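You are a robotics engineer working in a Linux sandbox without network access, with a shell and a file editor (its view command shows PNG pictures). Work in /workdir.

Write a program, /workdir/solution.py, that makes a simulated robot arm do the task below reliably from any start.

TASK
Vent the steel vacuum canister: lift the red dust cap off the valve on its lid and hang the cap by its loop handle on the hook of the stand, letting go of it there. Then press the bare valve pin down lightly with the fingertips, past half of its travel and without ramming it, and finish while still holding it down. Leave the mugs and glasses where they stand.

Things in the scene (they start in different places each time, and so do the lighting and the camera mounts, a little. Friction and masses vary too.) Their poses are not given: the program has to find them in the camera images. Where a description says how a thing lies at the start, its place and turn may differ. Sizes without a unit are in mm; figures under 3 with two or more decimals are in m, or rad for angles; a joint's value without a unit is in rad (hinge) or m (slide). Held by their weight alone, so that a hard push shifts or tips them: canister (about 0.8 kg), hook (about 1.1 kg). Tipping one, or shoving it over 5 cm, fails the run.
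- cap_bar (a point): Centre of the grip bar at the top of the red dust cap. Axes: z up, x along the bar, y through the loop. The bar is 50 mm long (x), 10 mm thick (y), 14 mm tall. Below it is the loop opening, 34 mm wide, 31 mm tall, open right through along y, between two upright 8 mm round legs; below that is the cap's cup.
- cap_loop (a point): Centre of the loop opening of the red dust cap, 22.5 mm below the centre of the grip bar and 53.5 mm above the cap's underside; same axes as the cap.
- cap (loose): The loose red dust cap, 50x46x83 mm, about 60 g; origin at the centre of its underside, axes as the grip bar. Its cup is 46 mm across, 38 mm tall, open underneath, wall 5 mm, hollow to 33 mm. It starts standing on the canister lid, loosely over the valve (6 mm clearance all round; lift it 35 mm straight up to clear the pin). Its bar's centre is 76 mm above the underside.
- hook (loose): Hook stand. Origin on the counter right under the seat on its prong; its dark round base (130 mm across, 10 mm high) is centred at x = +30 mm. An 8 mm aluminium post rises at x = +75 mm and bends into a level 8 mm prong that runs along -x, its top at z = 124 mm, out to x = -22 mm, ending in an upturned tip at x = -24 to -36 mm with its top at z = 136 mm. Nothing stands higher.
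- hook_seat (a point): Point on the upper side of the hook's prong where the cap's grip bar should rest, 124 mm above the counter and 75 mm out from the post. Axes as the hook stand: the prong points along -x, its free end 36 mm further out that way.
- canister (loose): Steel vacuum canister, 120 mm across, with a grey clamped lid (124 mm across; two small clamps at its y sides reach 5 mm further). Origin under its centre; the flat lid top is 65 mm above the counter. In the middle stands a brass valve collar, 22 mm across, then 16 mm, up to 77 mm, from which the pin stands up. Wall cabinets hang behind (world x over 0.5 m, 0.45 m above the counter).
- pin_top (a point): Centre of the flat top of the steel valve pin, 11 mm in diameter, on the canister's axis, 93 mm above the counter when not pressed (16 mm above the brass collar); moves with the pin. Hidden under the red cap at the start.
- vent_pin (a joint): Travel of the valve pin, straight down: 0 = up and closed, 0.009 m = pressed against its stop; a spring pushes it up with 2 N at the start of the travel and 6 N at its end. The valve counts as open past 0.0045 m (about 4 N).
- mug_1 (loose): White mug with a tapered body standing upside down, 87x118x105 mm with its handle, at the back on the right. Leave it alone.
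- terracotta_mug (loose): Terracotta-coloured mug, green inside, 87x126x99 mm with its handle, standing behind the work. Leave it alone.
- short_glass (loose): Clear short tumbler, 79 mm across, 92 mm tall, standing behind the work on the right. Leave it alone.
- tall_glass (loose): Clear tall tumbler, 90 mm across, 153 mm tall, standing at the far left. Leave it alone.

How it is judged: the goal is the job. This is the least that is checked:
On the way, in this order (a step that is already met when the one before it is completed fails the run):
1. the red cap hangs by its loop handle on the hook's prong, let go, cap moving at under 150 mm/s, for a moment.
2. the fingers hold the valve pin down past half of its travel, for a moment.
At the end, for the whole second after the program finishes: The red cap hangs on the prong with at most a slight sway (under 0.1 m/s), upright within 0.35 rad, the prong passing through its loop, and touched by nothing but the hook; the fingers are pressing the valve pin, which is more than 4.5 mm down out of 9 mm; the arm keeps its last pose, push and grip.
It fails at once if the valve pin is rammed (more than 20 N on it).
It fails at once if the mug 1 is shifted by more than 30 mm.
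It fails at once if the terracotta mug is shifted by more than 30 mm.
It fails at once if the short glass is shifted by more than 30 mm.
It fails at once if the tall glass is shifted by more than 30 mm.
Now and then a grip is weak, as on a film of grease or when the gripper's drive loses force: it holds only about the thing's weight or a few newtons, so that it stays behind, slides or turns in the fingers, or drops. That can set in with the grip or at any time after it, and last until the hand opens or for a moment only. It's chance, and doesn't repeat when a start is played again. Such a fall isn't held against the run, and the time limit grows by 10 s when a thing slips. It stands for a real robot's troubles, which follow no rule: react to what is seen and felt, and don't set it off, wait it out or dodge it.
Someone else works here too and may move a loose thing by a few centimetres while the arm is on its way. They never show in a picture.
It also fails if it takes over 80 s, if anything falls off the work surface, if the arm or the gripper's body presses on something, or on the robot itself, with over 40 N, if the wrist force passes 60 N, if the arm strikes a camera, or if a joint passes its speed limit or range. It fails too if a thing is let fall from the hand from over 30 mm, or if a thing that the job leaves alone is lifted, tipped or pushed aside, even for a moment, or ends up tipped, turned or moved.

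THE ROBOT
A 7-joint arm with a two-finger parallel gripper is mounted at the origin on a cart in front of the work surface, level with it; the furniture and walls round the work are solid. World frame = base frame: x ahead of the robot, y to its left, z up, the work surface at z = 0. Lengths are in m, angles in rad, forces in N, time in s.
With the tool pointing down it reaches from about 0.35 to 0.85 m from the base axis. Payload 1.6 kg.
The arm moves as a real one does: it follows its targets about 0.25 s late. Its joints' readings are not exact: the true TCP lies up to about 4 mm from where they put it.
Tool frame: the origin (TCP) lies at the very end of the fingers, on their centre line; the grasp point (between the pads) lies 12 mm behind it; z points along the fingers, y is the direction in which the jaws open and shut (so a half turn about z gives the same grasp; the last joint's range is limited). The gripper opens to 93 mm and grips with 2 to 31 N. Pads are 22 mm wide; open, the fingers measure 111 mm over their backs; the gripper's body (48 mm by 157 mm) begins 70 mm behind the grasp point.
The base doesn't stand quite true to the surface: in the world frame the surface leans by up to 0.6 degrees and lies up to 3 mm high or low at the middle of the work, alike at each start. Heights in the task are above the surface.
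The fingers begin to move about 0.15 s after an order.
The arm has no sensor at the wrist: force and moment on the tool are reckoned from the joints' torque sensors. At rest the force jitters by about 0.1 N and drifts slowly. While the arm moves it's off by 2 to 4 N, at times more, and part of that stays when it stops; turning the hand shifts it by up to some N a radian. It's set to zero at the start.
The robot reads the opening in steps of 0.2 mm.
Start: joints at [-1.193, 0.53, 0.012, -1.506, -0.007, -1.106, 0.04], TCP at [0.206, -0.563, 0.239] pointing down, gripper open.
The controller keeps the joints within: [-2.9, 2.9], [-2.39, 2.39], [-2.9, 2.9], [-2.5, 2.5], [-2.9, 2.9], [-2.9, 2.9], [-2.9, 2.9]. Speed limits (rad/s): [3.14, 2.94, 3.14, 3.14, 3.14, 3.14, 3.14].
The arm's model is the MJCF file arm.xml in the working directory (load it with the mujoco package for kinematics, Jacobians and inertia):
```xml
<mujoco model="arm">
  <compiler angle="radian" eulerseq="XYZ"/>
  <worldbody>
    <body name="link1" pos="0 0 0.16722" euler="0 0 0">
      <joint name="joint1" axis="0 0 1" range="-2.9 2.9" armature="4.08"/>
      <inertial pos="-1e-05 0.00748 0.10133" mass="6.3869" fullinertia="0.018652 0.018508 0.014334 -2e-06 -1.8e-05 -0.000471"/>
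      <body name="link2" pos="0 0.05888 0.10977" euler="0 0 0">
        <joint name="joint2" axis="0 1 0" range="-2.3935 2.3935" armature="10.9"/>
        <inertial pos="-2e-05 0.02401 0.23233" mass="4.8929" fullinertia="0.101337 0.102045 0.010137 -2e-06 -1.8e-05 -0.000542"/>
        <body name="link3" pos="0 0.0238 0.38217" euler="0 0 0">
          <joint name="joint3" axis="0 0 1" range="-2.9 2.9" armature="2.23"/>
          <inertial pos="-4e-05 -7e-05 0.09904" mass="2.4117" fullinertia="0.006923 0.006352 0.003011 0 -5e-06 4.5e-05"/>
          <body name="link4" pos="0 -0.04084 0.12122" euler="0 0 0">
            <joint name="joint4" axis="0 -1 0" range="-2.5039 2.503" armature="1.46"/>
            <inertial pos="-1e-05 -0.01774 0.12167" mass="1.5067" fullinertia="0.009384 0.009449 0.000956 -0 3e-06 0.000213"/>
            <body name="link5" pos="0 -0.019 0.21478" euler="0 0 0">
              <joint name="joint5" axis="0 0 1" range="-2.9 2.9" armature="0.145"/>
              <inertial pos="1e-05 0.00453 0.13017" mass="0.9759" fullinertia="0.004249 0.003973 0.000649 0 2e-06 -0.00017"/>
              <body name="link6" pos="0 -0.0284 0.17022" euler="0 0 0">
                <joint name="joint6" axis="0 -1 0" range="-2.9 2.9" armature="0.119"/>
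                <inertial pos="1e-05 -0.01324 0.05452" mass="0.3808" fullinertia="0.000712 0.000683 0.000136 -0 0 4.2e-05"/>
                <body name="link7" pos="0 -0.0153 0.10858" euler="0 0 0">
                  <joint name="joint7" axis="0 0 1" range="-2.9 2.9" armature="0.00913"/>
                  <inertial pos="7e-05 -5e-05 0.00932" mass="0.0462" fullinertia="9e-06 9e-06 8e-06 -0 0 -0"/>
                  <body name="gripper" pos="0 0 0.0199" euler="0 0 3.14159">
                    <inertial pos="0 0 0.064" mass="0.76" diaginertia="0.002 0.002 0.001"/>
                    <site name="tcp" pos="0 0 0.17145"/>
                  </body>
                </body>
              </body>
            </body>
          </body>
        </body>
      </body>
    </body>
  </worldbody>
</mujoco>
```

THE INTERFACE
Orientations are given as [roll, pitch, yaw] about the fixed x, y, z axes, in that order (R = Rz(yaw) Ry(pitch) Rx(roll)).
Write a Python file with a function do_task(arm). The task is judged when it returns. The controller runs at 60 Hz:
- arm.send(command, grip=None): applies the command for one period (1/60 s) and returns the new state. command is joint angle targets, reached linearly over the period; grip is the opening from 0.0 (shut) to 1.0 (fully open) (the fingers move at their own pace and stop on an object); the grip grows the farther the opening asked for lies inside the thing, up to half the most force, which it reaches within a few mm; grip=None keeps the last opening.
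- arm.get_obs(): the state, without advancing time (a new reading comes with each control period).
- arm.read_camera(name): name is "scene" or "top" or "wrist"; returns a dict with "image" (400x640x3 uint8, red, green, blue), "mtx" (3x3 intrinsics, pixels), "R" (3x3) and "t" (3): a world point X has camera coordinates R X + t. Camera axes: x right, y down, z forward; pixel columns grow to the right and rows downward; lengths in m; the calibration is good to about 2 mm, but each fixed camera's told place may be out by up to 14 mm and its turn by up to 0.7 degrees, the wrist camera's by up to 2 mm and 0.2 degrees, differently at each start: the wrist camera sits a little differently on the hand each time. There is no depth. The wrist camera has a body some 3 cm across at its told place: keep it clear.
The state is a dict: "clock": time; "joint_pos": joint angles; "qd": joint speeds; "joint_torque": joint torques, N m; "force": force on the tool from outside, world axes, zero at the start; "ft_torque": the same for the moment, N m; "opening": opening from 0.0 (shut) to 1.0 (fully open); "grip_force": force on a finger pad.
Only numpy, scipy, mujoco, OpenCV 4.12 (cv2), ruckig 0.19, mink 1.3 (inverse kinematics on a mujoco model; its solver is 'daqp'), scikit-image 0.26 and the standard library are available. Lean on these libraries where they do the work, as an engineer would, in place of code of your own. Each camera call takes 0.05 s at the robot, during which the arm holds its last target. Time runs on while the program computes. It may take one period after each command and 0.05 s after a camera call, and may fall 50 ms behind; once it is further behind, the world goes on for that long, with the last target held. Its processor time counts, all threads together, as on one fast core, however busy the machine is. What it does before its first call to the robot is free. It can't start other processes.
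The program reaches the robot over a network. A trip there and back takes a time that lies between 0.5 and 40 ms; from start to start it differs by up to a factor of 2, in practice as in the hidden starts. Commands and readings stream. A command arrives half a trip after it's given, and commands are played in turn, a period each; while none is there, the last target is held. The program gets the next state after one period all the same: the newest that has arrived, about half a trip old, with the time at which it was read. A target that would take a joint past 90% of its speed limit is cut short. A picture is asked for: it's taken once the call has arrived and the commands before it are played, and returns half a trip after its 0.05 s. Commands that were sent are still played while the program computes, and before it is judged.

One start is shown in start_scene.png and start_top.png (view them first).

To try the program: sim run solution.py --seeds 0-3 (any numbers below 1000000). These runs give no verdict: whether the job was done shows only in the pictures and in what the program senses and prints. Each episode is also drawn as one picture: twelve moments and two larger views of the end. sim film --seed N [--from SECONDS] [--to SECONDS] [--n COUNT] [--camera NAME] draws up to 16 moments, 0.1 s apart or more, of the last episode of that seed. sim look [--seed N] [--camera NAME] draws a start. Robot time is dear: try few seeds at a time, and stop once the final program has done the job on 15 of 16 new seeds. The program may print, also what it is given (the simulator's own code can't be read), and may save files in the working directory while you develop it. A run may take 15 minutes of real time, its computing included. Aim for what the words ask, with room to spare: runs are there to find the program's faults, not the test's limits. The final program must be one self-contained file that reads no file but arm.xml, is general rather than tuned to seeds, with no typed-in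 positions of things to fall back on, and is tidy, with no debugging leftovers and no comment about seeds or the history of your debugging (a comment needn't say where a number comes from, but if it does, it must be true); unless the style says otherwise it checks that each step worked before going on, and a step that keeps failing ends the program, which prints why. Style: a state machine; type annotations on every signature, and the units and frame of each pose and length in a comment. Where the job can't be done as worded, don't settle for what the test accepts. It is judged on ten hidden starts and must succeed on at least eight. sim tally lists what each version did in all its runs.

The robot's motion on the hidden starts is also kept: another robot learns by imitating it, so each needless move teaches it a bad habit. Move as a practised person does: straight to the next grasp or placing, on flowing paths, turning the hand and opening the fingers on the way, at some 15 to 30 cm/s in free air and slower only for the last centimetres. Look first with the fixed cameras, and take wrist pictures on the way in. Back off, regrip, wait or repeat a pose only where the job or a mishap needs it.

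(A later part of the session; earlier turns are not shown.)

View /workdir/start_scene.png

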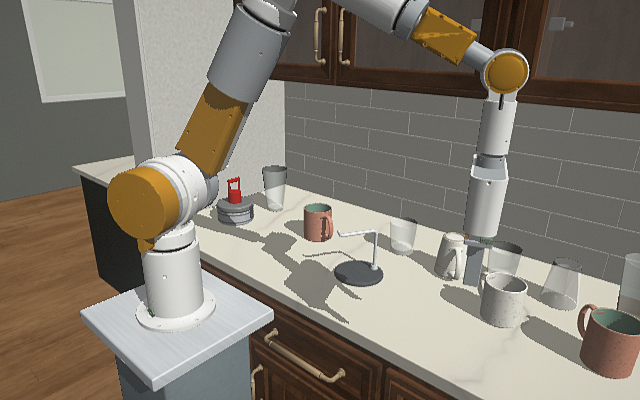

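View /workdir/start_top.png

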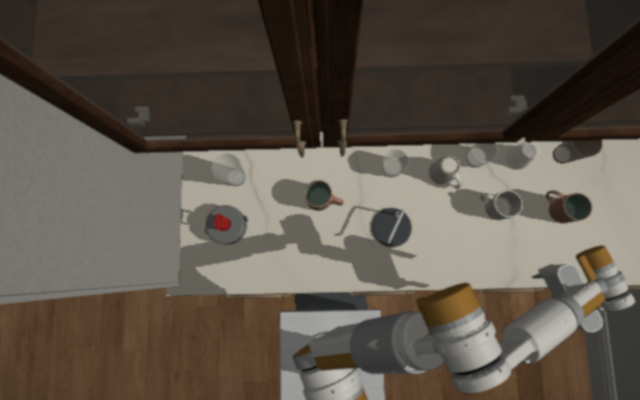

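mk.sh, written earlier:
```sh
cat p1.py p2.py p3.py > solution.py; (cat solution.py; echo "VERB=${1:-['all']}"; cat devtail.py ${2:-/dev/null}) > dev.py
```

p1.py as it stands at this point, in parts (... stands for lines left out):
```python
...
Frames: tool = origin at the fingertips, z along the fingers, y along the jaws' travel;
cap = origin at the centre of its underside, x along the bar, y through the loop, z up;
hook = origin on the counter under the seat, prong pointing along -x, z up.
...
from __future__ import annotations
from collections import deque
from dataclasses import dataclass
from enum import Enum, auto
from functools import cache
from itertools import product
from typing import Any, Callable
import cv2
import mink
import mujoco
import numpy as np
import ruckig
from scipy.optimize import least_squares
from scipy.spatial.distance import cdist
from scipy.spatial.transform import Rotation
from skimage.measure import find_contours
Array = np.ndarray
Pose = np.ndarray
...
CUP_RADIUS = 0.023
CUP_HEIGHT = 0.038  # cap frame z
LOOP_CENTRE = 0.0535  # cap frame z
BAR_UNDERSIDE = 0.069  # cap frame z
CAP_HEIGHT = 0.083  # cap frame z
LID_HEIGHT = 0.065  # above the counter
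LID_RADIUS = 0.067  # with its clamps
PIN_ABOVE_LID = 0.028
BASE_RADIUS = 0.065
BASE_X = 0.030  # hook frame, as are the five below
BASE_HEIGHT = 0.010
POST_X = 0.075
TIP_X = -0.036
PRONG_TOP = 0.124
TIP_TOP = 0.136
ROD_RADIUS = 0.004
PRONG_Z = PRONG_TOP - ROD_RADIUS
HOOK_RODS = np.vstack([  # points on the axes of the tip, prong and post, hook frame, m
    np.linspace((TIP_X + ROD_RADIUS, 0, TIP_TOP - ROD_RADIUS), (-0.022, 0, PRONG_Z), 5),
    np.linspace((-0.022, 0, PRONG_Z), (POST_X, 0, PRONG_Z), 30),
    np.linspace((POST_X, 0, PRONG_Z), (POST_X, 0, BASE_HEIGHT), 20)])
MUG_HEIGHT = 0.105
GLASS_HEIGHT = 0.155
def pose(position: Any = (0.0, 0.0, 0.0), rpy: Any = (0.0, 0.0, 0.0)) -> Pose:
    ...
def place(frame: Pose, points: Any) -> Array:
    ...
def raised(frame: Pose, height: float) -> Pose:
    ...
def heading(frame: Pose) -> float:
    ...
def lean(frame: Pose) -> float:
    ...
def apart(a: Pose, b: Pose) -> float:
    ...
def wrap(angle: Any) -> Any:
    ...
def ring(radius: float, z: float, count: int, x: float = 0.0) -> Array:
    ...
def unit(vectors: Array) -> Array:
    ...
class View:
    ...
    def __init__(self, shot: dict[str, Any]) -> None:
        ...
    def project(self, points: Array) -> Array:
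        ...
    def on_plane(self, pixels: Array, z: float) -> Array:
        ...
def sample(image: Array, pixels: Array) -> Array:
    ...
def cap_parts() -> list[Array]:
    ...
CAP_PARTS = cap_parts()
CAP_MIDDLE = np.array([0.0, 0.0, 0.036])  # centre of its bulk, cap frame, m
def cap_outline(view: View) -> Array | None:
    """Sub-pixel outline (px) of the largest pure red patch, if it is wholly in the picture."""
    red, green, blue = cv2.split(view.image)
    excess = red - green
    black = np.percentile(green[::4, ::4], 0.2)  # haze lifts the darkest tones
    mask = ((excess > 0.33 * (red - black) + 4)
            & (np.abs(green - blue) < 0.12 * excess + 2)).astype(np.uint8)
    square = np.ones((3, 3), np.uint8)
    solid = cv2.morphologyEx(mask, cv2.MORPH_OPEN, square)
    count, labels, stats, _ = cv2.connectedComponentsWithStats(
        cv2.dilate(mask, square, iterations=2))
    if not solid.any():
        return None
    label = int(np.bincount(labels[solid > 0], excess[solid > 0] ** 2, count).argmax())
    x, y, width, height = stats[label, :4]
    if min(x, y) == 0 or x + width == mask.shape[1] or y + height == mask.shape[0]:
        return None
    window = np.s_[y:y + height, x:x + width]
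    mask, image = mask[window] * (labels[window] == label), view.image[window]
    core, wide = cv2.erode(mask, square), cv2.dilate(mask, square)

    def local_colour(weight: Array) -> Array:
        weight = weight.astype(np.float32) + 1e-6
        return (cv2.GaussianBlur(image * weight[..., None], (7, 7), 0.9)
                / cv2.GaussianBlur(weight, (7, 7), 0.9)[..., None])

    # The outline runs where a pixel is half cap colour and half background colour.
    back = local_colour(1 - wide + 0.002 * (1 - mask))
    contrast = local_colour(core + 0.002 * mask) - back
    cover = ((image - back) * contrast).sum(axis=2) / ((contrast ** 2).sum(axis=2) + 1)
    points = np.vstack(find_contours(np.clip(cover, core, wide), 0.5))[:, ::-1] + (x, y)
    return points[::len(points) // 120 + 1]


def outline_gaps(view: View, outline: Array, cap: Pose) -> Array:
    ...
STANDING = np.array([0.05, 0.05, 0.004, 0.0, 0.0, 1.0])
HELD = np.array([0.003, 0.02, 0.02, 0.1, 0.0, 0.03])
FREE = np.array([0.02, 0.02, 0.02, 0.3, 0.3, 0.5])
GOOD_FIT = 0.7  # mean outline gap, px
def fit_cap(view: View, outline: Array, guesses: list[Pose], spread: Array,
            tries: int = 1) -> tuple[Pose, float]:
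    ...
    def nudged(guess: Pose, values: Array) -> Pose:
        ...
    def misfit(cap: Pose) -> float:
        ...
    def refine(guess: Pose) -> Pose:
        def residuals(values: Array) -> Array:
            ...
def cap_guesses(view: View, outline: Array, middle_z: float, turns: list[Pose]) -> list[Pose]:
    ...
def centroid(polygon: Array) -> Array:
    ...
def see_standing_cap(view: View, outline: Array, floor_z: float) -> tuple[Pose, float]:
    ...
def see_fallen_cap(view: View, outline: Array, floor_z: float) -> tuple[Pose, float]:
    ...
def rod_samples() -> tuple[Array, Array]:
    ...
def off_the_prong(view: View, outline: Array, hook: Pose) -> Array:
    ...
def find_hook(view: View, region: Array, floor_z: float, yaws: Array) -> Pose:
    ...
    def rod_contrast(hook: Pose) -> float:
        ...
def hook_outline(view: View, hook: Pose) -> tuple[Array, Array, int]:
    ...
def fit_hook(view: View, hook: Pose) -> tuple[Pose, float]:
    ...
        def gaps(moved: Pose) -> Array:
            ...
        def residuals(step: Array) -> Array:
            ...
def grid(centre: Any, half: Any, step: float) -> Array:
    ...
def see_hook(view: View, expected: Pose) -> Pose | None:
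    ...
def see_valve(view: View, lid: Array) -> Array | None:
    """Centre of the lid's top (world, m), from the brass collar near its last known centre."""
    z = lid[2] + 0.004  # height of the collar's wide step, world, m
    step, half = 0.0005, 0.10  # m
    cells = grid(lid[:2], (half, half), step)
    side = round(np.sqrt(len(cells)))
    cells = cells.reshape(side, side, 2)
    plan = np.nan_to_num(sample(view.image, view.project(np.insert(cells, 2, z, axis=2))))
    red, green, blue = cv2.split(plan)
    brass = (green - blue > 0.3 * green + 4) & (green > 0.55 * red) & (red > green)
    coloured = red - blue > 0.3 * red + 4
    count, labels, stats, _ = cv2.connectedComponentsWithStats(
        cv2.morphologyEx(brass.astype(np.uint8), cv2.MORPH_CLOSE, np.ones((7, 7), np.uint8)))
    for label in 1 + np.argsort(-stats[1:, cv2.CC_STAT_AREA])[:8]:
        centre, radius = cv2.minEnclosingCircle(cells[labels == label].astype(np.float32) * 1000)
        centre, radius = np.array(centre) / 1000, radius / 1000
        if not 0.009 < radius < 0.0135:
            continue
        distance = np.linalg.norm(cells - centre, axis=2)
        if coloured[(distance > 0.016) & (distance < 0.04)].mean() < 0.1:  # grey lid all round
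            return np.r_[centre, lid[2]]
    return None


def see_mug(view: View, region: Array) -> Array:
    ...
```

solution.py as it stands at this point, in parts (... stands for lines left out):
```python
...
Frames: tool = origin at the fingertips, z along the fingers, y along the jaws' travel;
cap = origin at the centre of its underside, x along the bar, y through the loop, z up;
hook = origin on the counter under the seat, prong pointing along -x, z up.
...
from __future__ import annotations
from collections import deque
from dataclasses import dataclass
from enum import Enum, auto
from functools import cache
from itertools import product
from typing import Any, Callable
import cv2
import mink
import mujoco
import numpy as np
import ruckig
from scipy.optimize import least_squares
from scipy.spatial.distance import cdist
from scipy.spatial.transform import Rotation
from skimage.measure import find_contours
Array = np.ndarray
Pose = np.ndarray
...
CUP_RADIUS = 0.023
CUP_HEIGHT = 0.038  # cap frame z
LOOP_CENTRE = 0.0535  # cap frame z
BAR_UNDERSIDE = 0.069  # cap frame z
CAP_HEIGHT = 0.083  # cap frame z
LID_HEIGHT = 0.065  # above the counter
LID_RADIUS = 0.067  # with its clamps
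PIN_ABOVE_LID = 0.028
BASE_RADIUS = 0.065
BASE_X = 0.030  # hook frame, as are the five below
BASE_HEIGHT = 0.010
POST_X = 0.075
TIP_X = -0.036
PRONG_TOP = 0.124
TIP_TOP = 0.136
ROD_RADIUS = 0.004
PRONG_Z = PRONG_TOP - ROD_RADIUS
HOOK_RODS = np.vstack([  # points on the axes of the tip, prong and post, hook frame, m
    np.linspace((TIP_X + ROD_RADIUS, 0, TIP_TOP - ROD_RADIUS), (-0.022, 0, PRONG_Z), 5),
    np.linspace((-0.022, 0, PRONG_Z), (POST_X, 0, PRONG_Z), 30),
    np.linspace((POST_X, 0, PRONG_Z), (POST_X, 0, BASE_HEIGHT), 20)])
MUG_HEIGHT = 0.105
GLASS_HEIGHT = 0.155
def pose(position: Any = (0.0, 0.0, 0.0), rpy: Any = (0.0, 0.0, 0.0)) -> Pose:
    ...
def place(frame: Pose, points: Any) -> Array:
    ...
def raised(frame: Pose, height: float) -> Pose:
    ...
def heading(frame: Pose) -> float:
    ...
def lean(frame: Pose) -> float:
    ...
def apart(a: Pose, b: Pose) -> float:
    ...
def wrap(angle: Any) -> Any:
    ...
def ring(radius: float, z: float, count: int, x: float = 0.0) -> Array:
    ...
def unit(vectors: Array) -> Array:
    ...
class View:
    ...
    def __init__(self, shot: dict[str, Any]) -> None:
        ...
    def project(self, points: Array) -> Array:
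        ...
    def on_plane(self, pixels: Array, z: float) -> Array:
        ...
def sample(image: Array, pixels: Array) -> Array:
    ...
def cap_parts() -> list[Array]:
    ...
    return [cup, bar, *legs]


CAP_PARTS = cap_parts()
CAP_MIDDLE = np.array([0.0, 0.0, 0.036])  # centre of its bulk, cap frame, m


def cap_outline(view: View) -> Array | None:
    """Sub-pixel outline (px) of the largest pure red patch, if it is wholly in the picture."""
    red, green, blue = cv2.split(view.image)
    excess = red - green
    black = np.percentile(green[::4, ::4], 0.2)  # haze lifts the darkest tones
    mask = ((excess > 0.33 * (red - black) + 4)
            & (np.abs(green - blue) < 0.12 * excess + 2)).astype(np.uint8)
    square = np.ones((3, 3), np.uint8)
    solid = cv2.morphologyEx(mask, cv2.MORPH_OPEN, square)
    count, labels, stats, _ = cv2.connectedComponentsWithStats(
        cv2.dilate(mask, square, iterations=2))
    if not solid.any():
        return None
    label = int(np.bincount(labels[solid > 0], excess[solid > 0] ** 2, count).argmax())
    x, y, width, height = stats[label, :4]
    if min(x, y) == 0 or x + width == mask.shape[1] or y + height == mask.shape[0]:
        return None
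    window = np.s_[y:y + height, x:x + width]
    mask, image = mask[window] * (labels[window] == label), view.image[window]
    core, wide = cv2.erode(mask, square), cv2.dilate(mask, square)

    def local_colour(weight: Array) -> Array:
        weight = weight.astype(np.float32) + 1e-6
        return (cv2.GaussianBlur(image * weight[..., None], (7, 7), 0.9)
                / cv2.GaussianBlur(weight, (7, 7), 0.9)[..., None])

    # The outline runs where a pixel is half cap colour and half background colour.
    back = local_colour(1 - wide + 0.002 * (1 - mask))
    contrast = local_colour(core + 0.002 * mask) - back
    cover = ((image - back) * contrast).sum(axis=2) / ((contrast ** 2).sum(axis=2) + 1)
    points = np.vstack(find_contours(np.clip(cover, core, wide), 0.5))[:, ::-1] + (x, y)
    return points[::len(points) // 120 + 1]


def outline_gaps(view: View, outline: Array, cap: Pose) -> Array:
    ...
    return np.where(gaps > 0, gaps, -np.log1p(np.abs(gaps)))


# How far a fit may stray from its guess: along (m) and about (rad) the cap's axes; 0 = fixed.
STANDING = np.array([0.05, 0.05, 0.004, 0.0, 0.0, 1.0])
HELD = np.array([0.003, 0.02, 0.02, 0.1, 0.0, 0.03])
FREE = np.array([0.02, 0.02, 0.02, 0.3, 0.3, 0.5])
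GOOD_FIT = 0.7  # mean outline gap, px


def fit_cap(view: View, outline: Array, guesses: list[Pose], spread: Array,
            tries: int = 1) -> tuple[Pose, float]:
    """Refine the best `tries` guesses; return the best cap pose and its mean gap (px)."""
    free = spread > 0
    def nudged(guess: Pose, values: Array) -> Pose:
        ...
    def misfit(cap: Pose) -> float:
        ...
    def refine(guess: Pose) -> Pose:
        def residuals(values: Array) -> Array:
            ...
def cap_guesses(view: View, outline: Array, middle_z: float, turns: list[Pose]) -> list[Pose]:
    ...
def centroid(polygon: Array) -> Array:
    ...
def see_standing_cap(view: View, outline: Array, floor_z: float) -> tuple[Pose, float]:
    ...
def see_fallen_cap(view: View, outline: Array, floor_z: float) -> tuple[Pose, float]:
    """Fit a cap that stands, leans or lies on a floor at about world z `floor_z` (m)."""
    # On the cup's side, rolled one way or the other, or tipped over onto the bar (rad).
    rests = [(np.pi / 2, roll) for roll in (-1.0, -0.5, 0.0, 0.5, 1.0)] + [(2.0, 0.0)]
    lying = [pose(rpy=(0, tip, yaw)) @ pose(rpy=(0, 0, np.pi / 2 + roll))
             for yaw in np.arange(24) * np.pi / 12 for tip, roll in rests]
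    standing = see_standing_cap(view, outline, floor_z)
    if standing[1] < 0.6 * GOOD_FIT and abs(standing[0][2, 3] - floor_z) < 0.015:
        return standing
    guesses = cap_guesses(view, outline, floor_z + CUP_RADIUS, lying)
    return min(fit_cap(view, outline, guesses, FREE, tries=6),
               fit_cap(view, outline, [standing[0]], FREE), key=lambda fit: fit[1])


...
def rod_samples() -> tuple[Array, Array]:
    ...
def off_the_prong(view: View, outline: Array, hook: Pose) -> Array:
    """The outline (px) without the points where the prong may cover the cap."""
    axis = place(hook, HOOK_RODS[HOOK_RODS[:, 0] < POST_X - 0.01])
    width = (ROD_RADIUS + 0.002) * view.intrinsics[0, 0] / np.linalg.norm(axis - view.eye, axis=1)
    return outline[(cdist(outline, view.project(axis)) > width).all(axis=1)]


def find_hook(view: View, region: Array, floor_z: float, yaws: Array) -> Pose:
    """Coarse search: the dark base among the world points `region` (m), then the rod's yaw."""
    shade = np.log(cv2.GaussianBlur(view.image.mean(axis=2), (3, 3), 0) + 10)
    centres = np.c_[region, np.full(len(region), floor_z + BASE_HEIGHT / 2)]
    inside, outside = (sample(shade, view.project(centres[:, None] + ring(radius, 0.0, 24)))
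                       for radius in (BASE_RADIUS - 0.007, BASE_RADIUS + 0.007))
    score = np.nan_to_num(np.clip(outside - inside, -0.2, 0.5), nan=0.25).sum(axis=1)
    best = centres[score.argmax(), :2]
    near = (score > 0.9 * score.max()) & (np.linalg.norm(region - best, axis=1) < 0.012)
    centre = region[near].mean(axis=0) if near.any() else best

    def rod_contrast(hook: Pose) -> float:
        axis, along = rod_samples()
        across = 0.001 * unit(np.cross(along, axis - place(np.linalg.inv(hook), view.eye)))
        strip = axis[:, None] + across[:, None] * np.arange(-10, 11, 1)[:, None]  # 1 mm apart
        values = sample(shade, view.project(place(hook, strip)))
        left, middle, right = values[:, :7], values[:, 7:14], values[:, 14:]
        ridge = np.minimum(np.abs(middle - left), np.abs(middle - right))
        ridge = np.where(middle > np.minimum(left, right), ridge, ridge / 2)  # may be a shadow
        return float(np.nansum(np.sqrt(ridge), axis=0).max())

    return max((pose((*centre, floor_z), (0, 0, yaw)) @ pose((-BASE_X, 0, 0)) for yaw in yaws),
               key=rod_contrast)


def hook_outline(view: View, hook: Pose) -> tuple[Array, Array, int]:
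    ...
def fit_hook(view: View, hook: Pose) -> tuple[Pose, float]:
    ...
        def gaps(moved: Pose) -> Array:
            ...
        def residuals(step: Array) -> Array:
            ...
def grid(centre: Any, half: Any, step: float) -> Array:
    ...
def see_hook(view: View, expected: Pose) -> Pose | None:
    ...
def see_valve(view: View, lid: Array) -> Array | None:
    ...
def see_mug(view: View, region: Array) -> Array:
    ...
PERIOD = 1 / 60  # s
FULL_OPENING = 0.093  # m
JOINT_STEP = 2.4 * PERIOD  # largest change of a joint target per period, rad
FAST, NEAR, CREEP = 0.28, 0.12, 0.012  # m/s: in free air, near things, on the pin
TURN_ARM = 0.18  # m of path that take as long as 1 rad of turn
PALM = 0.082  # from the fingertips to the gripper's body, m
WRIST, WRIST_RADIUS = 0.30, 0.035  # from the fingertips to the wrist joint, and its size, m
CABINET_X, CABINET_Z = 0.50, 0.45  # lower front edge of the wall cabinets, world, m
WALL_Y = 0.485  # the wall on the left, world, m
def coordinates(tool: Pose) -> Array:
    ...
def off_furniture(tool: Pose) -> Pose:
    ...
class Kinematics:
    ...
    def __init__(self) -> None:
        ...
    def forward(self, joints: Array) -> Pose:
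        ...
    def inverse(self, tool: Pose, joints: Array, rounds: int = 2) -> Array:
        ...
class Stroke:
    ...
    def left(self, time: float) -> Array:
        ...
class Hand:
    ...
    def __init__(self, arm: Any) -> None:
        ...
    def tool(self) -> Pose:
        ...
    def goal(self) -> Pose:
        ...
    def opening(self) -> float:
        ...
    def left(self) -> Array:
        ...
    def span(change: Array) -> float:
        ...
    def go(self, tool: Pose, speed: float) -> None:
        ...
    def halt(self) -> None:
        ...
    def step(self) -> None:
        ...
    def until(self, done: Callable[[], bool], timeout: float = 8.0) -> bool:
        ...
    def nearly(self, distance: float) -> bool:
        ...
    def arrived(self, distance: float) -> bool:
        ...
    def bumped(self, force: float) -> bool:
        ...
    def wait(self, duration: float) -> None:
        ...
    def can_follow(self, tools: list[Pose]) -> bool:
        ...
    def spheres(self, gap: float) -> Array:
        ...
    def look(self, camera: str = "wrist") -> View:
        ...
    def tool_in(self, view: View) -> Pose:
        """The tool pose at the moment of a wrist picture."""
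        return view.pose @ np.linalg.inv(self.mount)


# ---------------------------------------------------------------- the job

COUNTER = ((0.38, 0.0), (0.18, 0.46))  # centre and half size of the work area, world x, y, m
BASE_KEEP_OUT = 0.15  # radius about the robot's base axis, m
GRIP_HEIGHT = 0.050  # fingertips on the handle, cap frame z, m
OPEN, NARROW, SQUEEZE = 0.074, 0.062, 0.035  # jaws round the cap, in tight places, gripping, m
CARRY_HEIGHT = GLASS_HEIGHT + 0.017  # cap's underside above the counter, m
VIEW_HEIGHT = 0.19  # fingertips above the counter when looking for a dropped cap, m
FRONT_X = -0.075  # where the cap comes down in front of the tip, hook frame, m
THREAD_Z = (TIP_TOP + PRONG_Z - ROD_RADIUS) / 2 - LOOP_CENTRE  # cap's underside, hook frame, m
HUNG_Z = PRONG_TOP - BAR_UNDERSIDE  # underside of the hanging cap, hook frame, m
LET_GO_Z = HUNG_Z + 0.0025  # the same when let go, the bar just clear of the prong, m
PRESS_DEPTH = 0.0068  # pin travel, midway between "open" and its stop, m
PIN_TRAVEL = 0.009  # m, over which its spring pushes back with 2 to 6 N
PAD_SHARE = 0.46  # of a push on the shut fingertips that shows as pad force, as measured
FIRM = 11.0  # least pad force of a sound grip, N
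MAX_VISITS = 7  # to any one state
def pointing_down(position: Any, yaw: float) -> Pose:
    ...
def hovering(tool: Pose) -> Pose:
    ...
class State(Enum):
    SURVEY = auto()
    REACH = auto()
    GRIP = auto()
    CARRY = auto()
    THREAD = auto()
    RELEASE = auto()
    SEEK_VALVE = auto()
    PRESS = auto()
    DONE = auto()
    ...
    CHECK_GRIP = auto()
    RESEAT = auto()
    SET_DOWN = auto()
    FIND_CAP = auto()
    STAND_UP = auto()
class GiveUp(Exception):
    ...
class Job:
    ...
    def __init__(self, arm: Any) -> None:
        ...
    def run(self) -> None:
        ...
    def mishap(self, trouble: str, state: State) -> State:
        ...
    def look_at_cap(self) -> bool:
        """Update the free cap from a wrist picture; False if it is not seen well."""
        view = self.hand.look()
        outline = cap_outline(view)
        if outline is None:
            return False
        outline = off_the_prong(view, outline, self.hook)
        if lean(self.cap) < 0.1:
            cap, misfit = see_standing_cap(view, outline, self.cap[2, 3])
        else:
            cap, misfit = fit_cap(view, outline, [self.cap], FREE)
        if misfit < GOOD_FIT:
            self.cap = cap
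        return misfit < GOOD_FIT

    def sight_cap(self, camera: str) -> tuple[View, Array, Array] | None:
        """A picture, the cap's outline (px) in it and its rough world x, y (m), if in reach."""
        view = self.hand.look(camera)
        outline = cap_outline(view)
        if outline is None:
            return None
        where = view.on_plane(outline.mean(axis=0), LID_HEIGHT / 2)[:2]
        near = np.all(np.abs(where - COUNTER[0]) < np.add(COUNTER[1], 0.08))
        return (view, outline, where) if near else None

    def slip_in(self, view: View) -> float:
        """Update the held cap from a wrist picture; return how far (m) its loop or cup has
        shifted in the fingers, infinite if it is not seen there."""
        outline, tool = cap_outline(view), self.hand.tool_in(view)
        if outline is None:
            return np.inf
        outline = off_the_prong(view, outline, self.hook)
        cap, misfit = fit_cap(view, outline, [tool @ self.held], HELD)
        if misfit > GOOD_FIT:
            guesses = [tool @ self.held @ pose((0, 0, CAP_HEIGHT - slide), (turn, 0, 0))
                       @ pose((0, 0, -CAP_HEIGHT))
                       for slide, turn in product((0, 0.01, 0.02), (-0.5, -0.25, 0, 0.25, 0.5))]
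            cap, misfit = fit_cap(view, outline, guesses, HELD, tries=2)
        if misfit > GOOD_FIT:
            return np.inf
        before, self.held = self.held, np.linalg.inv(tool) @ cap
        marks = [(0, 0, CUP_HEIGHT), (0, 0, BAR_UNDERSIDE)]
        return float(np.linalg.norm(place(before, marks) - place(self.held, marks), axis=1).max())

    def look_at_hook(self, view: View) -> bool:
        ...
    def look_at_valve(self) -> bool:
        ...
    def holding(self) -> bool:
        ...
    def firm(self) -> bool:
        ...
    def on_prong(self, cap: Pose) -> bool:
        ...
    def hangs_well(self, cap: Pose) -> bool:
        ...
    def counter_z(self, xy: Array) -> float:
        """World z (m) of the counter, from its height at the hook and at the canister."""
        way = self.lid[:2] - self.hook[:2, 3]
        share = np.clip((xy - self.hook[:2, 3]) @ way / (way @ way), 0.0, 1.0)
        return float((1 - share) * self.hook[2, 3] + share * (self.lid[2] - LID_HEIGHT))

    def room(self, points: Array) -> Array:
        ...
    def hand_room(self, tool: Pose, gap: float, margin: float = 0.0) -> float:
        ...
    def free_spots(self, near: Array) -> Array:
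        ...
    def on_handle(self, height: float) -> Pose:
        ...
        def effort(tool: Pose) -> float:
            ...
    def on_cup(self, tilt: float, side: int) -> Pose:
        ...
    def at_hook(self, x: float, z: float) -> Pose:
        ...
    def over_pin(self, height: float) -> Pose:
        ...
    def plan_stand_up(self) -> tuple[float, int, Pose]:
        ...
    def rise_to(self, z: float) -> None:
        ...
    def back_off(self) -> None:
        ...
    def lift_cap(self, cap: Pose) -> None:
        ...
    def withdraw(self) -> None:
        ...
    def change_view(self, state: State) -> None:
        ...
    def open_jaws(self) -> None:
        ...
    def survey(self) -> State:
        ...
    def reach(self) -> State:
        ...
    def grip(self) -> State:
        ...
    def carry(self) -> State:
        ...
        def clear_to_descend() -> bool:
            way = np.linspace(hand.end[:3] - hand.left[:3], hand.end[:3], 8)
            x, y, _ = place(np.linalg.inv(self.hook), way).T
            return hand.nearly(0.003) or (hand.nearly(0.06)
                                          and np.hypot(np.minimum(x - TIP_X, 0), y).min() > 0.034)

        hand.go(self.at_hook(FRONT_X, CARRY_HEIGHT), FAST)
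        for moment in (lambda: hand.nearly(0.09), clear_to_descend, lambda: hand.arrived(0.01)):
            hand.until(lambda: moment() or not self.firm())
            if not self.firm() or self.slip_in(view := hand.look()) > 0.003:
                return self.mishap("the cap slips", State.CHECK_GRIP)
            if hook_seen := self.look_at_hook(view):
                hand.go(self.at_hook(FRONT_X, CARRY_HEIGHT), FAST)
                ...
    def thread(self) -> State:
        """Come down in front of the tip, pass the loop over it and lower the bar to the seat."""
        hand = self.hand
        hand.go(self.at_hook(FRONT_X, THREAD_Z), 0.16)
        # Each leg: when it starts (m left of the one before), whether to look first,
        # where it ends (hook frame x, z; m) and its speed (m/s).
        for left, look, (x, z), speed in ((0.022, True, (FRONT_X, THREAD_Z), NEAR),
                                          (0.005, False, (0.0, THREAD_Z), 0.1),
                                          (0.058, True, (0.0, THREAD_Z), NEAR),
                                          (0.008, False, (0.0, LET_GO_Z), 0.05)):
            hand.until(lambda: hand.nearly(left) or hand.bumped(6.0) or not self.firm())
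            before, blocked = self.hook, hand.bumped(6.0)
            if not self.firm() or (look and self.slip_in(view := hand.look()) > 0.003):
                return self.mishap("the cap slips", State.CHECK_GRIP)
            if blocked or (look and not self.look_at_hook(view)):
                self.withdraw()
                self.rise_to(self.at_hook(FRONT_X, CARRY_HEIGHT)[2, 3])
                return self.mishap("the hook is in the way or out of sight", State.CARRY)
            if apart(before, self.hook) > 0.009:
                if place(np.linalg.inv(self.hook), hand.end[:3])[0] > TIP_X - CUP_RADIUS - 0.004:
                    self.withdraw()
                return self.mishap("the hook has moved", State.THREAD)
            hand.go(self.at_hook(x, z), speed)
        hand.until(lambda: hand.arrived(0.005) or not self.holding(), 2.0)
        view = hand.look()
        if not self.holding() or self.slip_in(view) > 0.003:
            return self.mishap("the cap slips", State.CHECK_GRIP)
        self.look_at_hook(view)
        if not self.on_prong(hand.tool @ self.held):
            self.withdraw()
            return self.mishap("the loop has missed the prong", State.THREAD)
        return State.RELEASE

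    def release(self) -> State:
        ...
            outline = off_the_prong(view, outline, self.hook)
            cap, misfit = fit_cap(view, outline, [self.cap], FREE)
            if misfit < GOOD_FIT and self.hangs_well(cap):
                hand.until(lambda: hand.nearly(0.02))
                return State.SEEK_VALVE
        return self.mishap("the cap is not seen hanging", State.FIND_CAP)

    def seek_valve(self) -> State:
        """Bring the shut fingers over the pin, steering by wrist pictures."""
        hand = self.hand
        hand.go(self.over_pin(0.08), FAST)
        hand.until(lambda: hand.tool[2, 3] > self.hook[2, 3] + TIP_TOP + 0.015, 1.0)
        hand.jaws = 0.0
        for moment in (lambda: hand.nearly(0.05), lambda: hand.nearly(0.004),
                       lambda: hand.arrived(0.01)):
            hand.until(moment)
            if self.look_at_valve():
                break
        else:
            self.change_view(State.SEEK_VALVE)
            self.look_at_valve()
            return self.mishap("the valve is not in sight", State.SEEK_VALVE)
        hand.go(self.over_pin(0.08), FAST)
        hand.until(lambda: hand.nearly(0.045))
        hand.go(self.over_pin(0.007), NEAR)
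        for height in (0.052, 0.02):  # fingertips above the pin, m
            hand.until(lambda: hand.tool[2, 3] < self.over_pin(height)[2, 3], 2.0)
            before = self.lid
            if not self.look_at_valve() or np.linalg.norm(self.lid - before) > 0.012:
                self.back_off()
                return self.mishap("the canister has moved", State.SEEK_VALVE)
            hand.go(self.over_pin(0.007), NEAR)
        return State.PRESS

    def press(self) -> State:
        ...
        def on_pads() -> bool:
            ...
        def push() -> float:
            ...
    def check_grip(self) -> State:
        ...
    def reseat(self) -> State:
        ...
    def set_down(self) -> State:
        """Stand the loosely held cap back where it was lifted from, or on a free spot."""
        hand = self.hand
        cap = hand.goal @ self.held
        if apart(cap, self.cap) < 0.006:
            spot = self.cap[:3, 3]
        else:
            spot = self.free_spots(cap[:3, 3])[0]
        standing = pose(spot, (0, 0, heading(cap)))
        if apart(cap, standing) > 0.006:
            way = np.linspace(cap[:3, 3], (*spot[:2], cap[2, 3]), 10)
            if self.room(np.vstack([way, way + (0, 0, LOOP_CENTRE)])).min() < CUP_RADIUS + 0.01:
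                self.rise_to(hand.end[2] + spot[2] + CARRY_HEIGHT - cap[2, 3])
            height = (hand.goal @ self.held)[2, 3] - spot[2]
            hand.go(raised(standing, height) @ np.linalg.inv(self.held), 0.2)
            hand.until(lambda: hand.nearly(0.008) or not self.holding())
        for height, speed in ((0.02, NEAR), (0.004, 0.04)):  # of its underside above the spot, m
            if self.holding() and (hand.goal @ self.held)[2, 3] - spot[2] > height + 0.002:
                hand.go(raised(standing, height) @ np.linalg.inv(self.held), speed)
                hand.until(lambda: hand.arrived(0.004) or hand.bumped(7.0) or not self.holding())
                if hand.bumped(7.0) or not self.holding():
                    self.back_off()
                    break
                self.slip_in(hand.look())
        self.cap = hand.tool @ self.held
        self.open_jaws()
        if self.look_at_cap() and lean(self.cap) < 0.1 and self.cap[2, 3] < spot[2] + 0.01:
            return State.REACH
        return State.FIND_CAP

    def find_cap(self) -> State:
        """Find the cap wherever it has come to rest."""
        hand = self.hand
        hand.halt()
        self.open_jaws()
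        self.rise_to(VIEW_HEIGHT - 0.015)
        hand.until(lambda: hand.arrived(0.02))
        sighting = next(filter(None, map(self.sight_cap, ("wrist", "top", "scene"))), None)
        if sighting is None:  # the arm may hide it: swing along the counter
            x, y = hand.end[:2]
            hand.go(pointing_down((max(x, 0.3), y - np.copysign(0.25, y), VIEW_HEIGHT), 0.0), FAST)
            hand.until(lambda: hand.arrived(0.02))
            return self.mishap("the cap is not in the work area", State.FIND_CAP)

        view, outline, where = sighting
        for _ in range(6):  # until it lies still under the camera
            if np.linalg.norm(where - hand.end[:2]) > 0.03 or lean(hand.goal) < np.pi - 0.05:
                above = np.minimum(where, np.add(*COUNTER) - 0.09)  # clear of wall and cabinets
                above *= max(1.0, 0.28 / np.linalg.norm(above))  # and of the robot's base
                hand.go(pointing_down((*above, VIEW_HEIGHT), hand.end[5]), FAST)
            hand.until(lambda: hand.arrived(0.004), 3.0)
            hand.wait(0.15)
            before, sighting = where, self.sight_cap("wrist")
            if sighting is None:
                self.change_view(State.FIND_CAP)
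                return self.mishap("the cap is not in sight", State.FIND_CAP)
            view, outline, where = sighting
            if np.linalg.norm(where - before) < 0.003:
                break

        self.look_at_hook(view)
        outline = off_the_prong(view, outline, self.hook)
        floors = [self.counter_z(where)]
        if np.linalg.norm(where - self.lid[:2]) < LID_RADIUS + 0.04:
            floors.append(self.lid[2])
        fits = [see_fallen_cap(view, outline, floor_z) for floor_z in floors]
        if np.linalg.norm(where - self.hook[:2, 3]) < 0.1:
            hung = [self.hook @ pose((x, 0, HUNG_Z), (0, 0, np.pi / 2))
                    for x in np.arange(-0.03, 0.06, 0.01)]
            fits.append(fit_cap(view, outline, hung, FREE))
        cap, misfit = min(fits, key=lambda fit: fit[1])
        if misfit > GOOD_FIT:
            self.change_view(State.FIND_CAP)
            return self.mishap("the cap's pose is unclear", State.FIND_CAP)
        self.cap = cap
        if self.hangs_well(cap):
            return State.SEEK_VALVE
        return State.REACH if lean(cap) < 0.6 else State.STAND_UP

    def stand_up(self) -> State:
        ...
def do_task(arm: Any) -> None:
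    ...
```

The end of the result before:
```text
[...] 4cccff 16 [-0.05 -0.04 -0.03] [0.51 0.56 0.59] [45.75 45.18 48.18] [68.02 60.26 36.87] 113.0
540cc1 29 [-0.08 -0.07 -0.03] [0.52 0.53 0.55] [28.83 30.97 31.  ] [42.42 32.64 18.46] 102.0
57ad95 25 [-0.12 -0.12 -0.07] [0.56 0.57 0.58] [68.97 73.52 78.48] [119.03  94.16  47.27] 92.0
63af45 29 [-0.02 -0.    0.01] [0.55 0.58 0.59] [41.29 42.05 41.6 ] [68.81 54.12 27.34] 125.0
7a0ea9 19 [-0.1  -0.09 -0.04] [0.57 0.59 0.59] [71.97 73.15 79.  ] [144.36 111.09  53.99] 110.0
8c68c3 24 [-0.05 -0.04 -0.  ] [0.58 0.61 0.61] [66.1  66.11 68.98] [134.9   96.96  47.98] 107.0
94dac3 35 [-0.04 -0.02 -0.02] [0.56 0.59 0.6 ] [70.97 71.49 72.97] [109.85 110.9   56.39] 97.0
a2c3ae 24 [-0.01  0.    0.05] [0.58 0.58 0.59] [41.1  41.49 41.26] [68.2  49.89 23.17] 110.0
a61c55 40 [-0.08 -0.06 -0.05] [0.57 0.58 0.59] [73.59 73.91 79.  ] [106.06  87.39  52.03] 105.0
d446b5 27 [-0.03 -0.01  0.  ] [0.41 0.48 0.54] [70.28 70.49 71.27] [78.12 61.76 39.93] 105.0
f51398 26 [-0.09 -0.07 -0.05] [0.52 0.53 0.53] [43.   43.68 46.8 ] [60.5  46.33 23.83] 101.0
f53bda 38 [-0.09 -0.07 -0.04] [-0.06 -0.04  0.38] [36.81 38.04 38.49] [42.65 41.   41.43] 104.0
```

```bash
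cd /workdir && python - <<'E'
s=open('p1.py').read()
s=s.replace('''    brass = (green - blue > 0.3 * green + 4) & (green > 0.55 * red) & (red > green)
    coloured = red - blue > 0.3 * red + 4
''','''    coloured = red - blue > 0.22 * red + 2
    brass = coloured & (green - blue > 0.35 * (red - blue))
''')
old=s[s.index("    black = np.percentile"):s.index("    count, labels, stats, _ = cv2.connectedComponentsWithStats(\n        cv2.dilate(mask")]
new='''    pure = np.abs(green - blue) < 0.12 * excess + 2
    black = np.percentile(green[::4, ::4], 0.2)  # haze lifts the darkest tones
    square = np.ones((3, 3), np.uint8)
    strong = (pure & (excess > 0.33 * (red - black) + 4)).astype(np.uint8)
    solid = cv2.morphologyEx(strong, cv2.MORPH_OPEN, square)
    # Its shaded faces are only faintly red. Trimming that mask keeps blurred edges out of it.
    faint = (pure & (excess > 0.08 * red + 4)).astype(np.uint8)
    mask = strong | (faint & (excess > 0.4 * cv2.dilate(excess, square, iterations=2))) \\
        | cv2.erode(faint, square)
'''
s=s.replace(old,new)
open('p1.py','w').write(s)
E
sh mk.sh; cat > t17.py <<'E'
import solution as N, old as O, numpy as np, pickle, glob, sys, time, cv2
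np.set_printoptions(precision=2,suppress=True,linewidth=200)
K=N.Kinematics()
def aug(sh,k):
    im=sh['image'].astype(np.float32)
    if k==1: im=im*.65+.12*cv2.GaussianBlur(im,(0,0),40)
    if k==2: im=im*(1.07,1,.95)
    if k==3: im=im*(.93,1,1.06)*.8+6
    if k==4: im=im*(1.04,.97,1.0)*1.4
    return {**sh,'image':np.clip(im.round(),0,255)}
R={}
for f in sorted(glob.glob('dat/r_*')):
    log,pics=pickle.load(open(f,'rb'));W=[p for p in pics if p[0]=='wrist'][1:]
    if not any(p[3]=='grip' for p in W): continue
    first=[];
    for p in W:
        if p[3] not in('reach','grip','carry'): break
        first.append(p)
    rs=[p for p in first if p[3]=='reach'];v=O.View(rs[-1][1]);cap=O.see_standing_cap(v,O.cap_outline(v),.065)[0]
    g=[l for l in log if l[3]=='grip' and l[1]<.5][0];T=K.forward(g[2]['joint_pos']);held=np.linalg.inv(T)@cap
    v0=O.View([p for p in pics if p[0]=='wrist'][0][1]);mount=np.linalg.inv(K.forward(log[0][2]['joint_pos']))@v0.pose
    lid=np.r_[cap[:3,3]];fin=K.forward(log[-1][2]['joint_pos'])[:2,3]
    for p in first+[p for p in W if p[3]=='seek_valve'][:4]:
      for k in range(5):
        for nm,M in(('old',O),('new',N)):
            v=M.View(aug(p[1],k))
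            if p[3]=='seek_valve':
                r=M.see_valve(v,lid);R.setdefault(('valve',k,nm),[]).append((9,99) if r is None else (0,1000*np.linalg.norm(r[:2]-(fin if f[6:12]!='f53bda' else r[:2]))));continue
            o=M.cap_outline(v);kind='reach' if p[3]=='reach' else 'held'
            if o is None: R.setdefault((kind,k,nm),[]).append((9,99));continue
            if kind=='reach': c,e=M.see_standing_cap(v,o,.065);ref=cap
            else: ref=v.pose@np.linalg.inv(mount)@held;c,e=M.fit_cap(v,o,[ref],M.HELD)
            R.setdefault((kind,k,nm),[]).append((e,1000*np.linalg.norm(c[:3,3]-ref[:3,3])))
            if nm=='new' and e>.6: print(f[6:12],[q is p for q in pics].index(True),p[3],k,round(e,2))
for k in sorted(R):
    a=np.array(R[k]);ok=a[:,0]<.7;print(k,len(a),'fail',(~ok).sum(),'misfit',np.percentile(a[:,0],[50,90]),'err',np.percentile(a[ok,1],[50,90,100]))
E
time python t17.py
```

```text
13606a 5 reach 4 0.61
Traceback (most recent call last):
  File "/workdir/t17.py", line 19, in <module>
    rs=[p for p in first if p[3]=='reach'];v=O.View(rs[-1][1]);cap=O.see_standing_cap(v,O.cap_outline(v),.065)[0]
                                                    ~~^^^^
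IndexError: list index out of range

real	0m10.572s
user	0m10.236s
sys	0m0.238s
```

```bash
cd /workdir && sed -i "s/\]\[1:\]$/]/; s/W=\[p for p in pics if p\[0\]=='wrist'\]/W=[p for p in pics if p[0]=='wrist' and p[3] not in ('','survey')]/; s/    rs=\[p for p in first if p\[3\]=='reach'\];v=/    rs=[p for p in first if p[3]=='reach']\n    if not rs: continue\n    v=/" t17.py; time python t17.py
```

```text
13606a 5 reach 4 0.61
35068e 3 reach 4 0.61
3e559d 3 reach 0 0.81
3e559d 3 reach 1 0.81
3e559d 3 reach 2 0.82
3e559d 3 reach 3 0.66
3e559d 3 reach 4 0.78
3e559d 4 reach 4 0.63
3e559d 5 reach 4 0.88
3e559d 6 reach 4 1.29
4cccff 3 reach 1 0.61
4cccff 3 reach 2 0.63
4cccff 3 reach 4 0.75
4cccff 5 reach 4 1.29
6508a8 3 reach 0 0.65
6508a8 3 reach 1 0.63
6508a8 3 reach 2 0.61
6508a8 3 reach 4 2.35
6508a8 7 carry 2 1.1
6508a8 8 carry 2 1.01
7a0ea9 3 reach 0 0.81
7a0ea9 3 reach 1 0.85
7a0ea9 3 reach 2 0.85
7a0ea9 4 reach 4 1.89
7a0ea9 5 reach 4 8.95
7a0ea9 9 carry 4 1.14
8c68c3 3 reach 0 0.96
8c68c3 3 reach 1 1.0
8c68c3 3 reach 2 0.98
8c68c3 3 reach 3 0.78
8c68c3 3 reach 4 0.95
a61c55 4 reach 4 2.44
a61c55 5 reach 4 1.84
d446b5 7 carry 4 1.47
d446b5 8 carry 4 1.75
('held', 0, 'new') 33 fail 0 misfit [0.28 0.33] err [2.59 3.72 3.95]
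('held', 0, 'old') 33 fail 1 misfit [0.29 0.33] err [2.53 3.67 3.95]
('held', 1, 'new') 33 fail 0 misfit [0.28 0.34] err [2.56 3.66 4.12]
('held', 1, 'old') 33 fail 4 misfit [0.31 0.82] err [2.5  3.7  4.12]
('held', 2, 'new') 33 fail 2 misfit [0.31 0.35] err [2.5  3.76 3.99]
('held', 2, 'old') 33 fail 2 misfit [0.3  0.35] err [2.53 3.76 3.99]
('held', 3, 'new') 33 fail 0 misfit [0.29 0.33] err [2.54 3.75 4.05]
('held', 3, 'old') 33 fail 4 misfit [0.31 0.81] err [2.45 3.77 4.04]
('held', 4, 'new') 33 fail 5 misfit [0.32 1.4 ] err [2.57 3.45 3.9 ]
('held', 4, 'old') 33 fail 0 misfit [0.29 0.33] err [2.55 3.67 4.07]
('reach', 0, 'new') 57 fail 3 misfit [0.29 0.43] err [0.57 1.78 7.06]
('reach', 0, 'old') 57 fail 1 misfit [0.3  0.39] err [ 0.63  2.85 12.02]
('reach', 1, 'new') 57 fail 3 misfit [0.29 0.49] err [0.59 1.79 6.81]
('reach', 1, 'old') 57 fail 1 misfit [0.3  0.49] err [ 0.69  3.07 13.89]
('reach', 2, 'new') 57 fail 3 misfit [0.3  0.53] err [0.56 1.85 8.17]
('reach', 2, 'old') 57 fail 3 misfit [0.3  0.43] err [0.56 1.85 7.27]
('reach', 3, 'new') 57 fail 1 misfit [0.29 0.45] err [ 0.7   2.73 10.01]
('reach', 3, 'old') 57 fail 1 misfit [0.3  0.51] err [ 0.75  4.58 13.3 ]
('reach', 4, 'new') 57 fail 11 misfit [0.31 1.29] err [ 0.87  2.   10.51]
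('reach', 4, 'old') 57 fail 2 misfit [0.3  0.42] err [ 0.61  1.89 10.51]
('valve', 0, 'new') 49 fail 0 misfit [0. 0.] err [0.28 2.25 3.99]
('valve', 0, 'old') 49 fail 4 misfit [0. 0.] err [0.29 1.75 3.63]
('valve', 1, 'new') 49 fail 0 misfit [0. 0.] err [0.29 2.18 3.85]
('valve', 1, 'old') 49 fail 12 misfit [0. 9.] err [0.31 2.54 4.78]
('valve', 2, 'new') 49 fail 2 misfit [0. 0.] err [0.27 1.65 3.97]
('valve', 2, 'old') 49 fail 4 misfit [0. 0.] err [  0.32   2.32 112.53]
('valve', 3, 'new') 49 fail 0 misfit [0. 0.] err [0.26 2.18 4.13]
('valve', 3, 'old') 49 fail 9 misfit [0. 9.] err [0.37 2.43 3.9 ]
('valve', 4, 'new') 49 fail 0 misfit [0. 0.] err [0.26 2.33 4.07]
('valve', 4, 'old') 49 fail 4 misfit [0. 0.] err [0.29 1.75 3.68]

real	1m55.743s
user	1m54.583s
sys	0m0.525s
```

```bash
cd /workdir && python - <<'E'
s=open('p1.py').read()
old=s[s.index("def cap_outline"):s.index("    count, labels, stats, _ = cv2.connectedComponentsWithStats(\n        cv2.dilate(mask")]
new='''def cap_outline(view: View, leniency: int = 0) -> Array | None:
    """Sub-pixel outline (px) of the largest pure red patch, if it is wholly in the picture.
    Each step of `leniency` (0 to 2) admits a duller red, as on a shaded face in dim light."""
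    red, green, blue = cv2.split(view.image)
    excess = red - green
    black = np.percentile(green[::4, ::4], 0.2)  # haze lifts the darkest tones
    mask = ((excess > (0.33 - 0.11 * leniency) * (red - black) + 4)
            & (np.abs(green - blue) < 0.12 * excess + 2 + leniency)).astype(np.uint8)
    square = np.ones((3, 3), np.uint8)
    solid = cv2.morphologyEx(mask, cv2.MORPH_OPEN, square)
'''
s=s.replace(old,new)
s=s.replace('''def find_hook(view''','''def match_cap(view: View, hook: Pose, fit: Callable[[Array], tuple[Pose, float]]) -> Pose | None:
    """The cap pose that `fit` makes of the cap's outline (px), if it fits well. While the fit
    is not clean, outlines that admit duller reds are tried."""
    best, least = None, GOOD_FIT
    for leniency in range(3):
        outline = cap_outline(view, leniency)
        if outline is None or len(outline := off_the_prong(view, outline, hook)) < 20:
            continue
        cap, misfit = fit(outline)
        if misfit < least:
            best, least = cap, misfit
        if least < CLEAN_FIT:
            break
    return best


def find_hook(view''')
s=s.replace("GOOD_FIT = 0.7  # mean outline gap, px","CLEAN_FIT, GOOD_FIT = 0.42, 0.7  # mean outline gap, px")
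s=s.replace("standing[1] < 0.6 * GOOD_FIT","standing[1] < CLEAN_FIT")
open('p1.py','w').write(s)

s=open('p3.py').read()
def rep(a,b,new):
    global s
    i=s.index(a);j=s.index(b,i);s=s[:i]+new+s[j:]
rep("        view = self.hand.look()\n        outline = cap_outline(view)\n        if outline is None:\n            return False","    def sight_cap",'''        view = self.hand.look()

        def fit(outline: Array) -> tuple[Pose, float]:
            if lean(self.cap) < 0.1:
                return see_standing_cap(view, outline, self.cap[2, 3])
            return fit_cap(view, outline, [self.cap], FREE)

        cap = match_cap(view, self.hook, fit)
        if cap is not None:
            self.cap = cap
        return cap is not None

''')
rep("    def sight_cap","    def slip_in",'''    def sight_cap(self, camera: str) -> tuple[View, Array] | None:
        """A picture and the cap's rough world x, y (m) in it, if it shows there within reach."""
        view = self.hand.look(camera)
        outline = cap_outline(view)
        if outline is None:
            return None
        where = view.on_plane(outline.mean(axis=0), LID_HEIGHT / 2)[:2]
        near = np.all(np.abs(where - COUNTER[0]) < np.add(COUNTER[1], 0.08))
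        return (view, where) if near else None

''')
rep("        outline, tool = cap_outline(view), self.hand.tool_in(view)","        before, self.held =",'''        tool = self.hand.tool_in(view)

        def fit(outline: Array) -> tuple[Pose, float]:
            in_place = fit_cap(view, outline, [tool @ self.held], HELD)
            if in_place[1] < GOOD_FIT:
                return in_place
            slid = [tool @ self.held @ pose((0, 0, CAP_HEIGHT - slide), (turn, 0, 0))
                    @ pose((0, 0, -CAP_HEIGHT))
                    for slide, turn in product((0, 0.01, 0.02), (-0.5, -0.25, 0, 0.25, 0.5))]
            return fit_cap(view, outline, slid, HELD, tries=2)

        cap = match_cap(view, self.hook, fit)
        if cap is None:
            return np.inf
''')
rep("        outline = cap_outline(view)\n        if outline is not None:\n            outline = off_the_prong(view, outline, self.hook)\n            cap, misfit = fit_cap(view, outline, [self.cap], FREE)","    def seek_valve",'''        cap = match_cap(view, self.hook, lambda outline: fit_cap(view, outline, [self.cap], FREE))
        if cap is None or not self.hangs_well(cap):
            return self.mishap("the cap is not seen hanging", State.FIND_CAP)
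        hand.until(lambda: hand.nearly(0.02))
        return State.SEEK_VALVE

''')
s=s.replace("view, outline, where = sighting","view, where = sighting")
rep("        self.look_at_hook(view)\n        outline = off_the_prong","            self.change_view(State.FIND_CAP)\n            return self.mishap(\"the cap's pose",'''        def fit(outline: Array) -> tuple[Pose, float]:
            """The best of: on the counter, on the lid and on the hook."""
            fits = [see_fallen_cap(view, outline, self.counter_z(where))]
            if np.linalg.norm(where - self.lid[:2]) < LID_RADIUS + 0.04:
                fits.append(see_fallen_cap(view, outline, self.lid[2]))
            if np.linalg.norm(where - self.hook[:2, 3]) < 0.1:
                hung = [self.hook @ pose((x, 0, HUNG_Z), (0, 0, np.pi / 2))
                        for x in np.arange(-0.03, 0.06, 0.01)]
                fits.append(fit_cap(view, outline, hung, FREE))
            return min(fits, key=lambda found: found[1])

        self.look_at_hook(view)
        cap = match_cap(view, self.hook, fit)
        if cap is None:
''')
rep('        """World z (m) of the counter, from','    def room','''        """World z (m) of the counter, from its height at the canister and its slope to the hook."""
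        way = self.hook[:2, 3] - self.lid[:2]
        share = np.clip((xy - self.lid[:2]) @ way / (way @ way), 0.0, 1.0)
        z, most = self.lid[2] - LID_HEIGHT, MAX_SLOPE * np.linalg.norm(way)
        return float(z + share * np.clip(self.hook[2, 3] - z, -most, most))

''')
s=s.replace("BASE_KEEP_OUT = 0.15","MAX_SLOPE = 0.0105  # of the counter, rad\nBASE_KEEP_OUT = 0.15")
s=s.replace("((0.02, NEAR), (0.004, 0.04))","((0.02, NEAR), (0.007, 0.04))")
open('p3.py','w').write(s)

s=open('t17.py').read()
i=s.index("            o=M.cap_outline(v)");j=s.index("            R.setdefault((kind,k,nm),[]).append((e,")
s=s[:i]+'''            kind='reach' if p[3]=='reach' else 'held';ref=cap if kind=='reach' else v.pose@np.linalg.inv(mount)@held
            es=[]
            def fit(o):
                r=M.see_standing_cap(v,o,.065) if kind=='reach' else M.fit_cap(v,o,[ref],M.HELD)
                es.append(r[1]);return r
            if nm=='old':
                o=M.cap_outline(v);c=None if o is None else fit(o)[0]
            else: c=M.match_cap(v,M.pose((-1,0,0)),fit)
            e=min(es+[9]);c=np.eye(4) if c is None else c
'''+s[j:]
open('t17.py','w').write(s)
E
sh mk.sh; awk 'length>100' solution.py; python t17.py
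```

```text
3e559d 3 reach 0 0.61
3e559d 3 reach 1 0.62
3e559d 3 reach 2 0.71
3e559d 3 reach 3 0.61
3e559d 3 reach 4 0.75
4cccff 3 reach 2 0.66
4cccff 3 reach 4 0.64
7a0ea9 3 reach 0 0.61
7a0ea9 3 reach 1 0.64
7a0ea9 3 reach 2 0.82
8c68c3 3 reach 0 0.79
8c68c3 3 reach 1 0.76
8c68c3 3 reach 2 0.84
8c68c3 3 reach 3 0.68
8c68c3 3 reach 4 0.91
('held', 0, 'new') 33 fail 0 misfit [0.28 0.33] err [2.56 3.66 3.95]
('held', 0, 'old') 33 fail 1 misfit [0.29 0.33] err [2.53 3.67 3.95]
('held', 1, 'new') 33 fail 0 misfit [0.28 0.34] err [2.5  3.66 4.12]
('held', 1, 'old') 33 fail 4 misfit [0.31 0.82] err [2.5  3.7  4.12]
('held', 2, 'new') 33 fail 0 misfit [0.3  0.34] err [2.53 3.74 3.99]
('held', 2, 'old') 33 fail 2 misfit [0.3  0.35] err [2.53 3.76 3.99]
('held', 3, 'new') 33 fail 0 misfit [0.29 0.33] err [2.45 3.75 4.04]
('held', 3, 'old') 33 fail 4 misfit [0.31 0.81] err [2.45 3.77 4.04]
('held', 4, 'new') 33 fail 0 misfit [0.29 0.33] err [2.55 3.67 4.07]
('held', 4, 'old') 33 fail 0 misfit [0.29 0.33] err [2.55 3.67 4.07]
('reach', 0, 'new') 57 fail 1 misfit [0.3  0.39] err [ 0.63  2.85 12.02]
('reach', 0, 'old') 57 fail 1 misfit [0.3  0.39] err [ 0.63  2.85 12.02]
('reach', 1, 'new') 57 fail 1 misfit [0.3  0.43] err [ 0.69  2.75 13.89]
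('reach', 1, 'old') 57 fail 1 misfit [0.3  0.49] err [ 0.69  3.07 13.89]
('reach', 2, 'new') 57 fail 3 misfit [0.3  0.43] err [0.56 1.85 7.27]
('reach', 2, 'old') 57 fail 3 misfit [0.3  0.43] err [0.56 1.85 7.27]
('reach', 3, 'new') 57 fail 0 misfit [0.3 0.4] err [ 0.74  4.37 13.3 ]
('reach', 3, 'old') 57 fail 1 misfit [0.3  0.51] err [ 0.75  4.58 13.3 ]
('reach', 4, 'new') 57 fail 2 misfit [0.3  0.42] err [ 0.61  1.89 10.51]
('reach', 4, 'old') 57 fail 2 misfit [0.3  0.42] err [ 0.61  1.89 10.51]
('valve', 0, 'new') 49 fail 0 misfit [0. 0.] err [0.28 2.25 3.99]
('valve', 0, 'old') 49 fail 4 misfit [0. 0.] err [0.29 1.75 3.63]
('valve', 1, 'new') 49 fail 0 misfit [0. 0.] err [0.29 2.18 3.85]
('valve', 1, 'old') 49 fail 12 misfit [0. 9.] err [0.31 2.54 4.78]
('valve', 2, 'new') 49 fail 2 misfit [0. 0.] err [0.27 1.65 3.97]
('valve', 2, 'old') 49 fail 4 misfit [0. 0.] err [  0.32   2.32 112.53]
('valve', 3, 'new') 49 fail 0 misfit [0. 0.] err [0.26 2.18 4.13]
('valve', 3, 'old') 49 fail 9 misfit [0. 9.] err [0.37 2.43 3.9 ]
('valve', 4, 'new') 49 fail 0 misfit [0. 0.] err [0.26 2.33 4.07]
('valve', 4, 'old') 49 fail 4 misfit [0. 0.] err [0.29 1.75 3.68]
```

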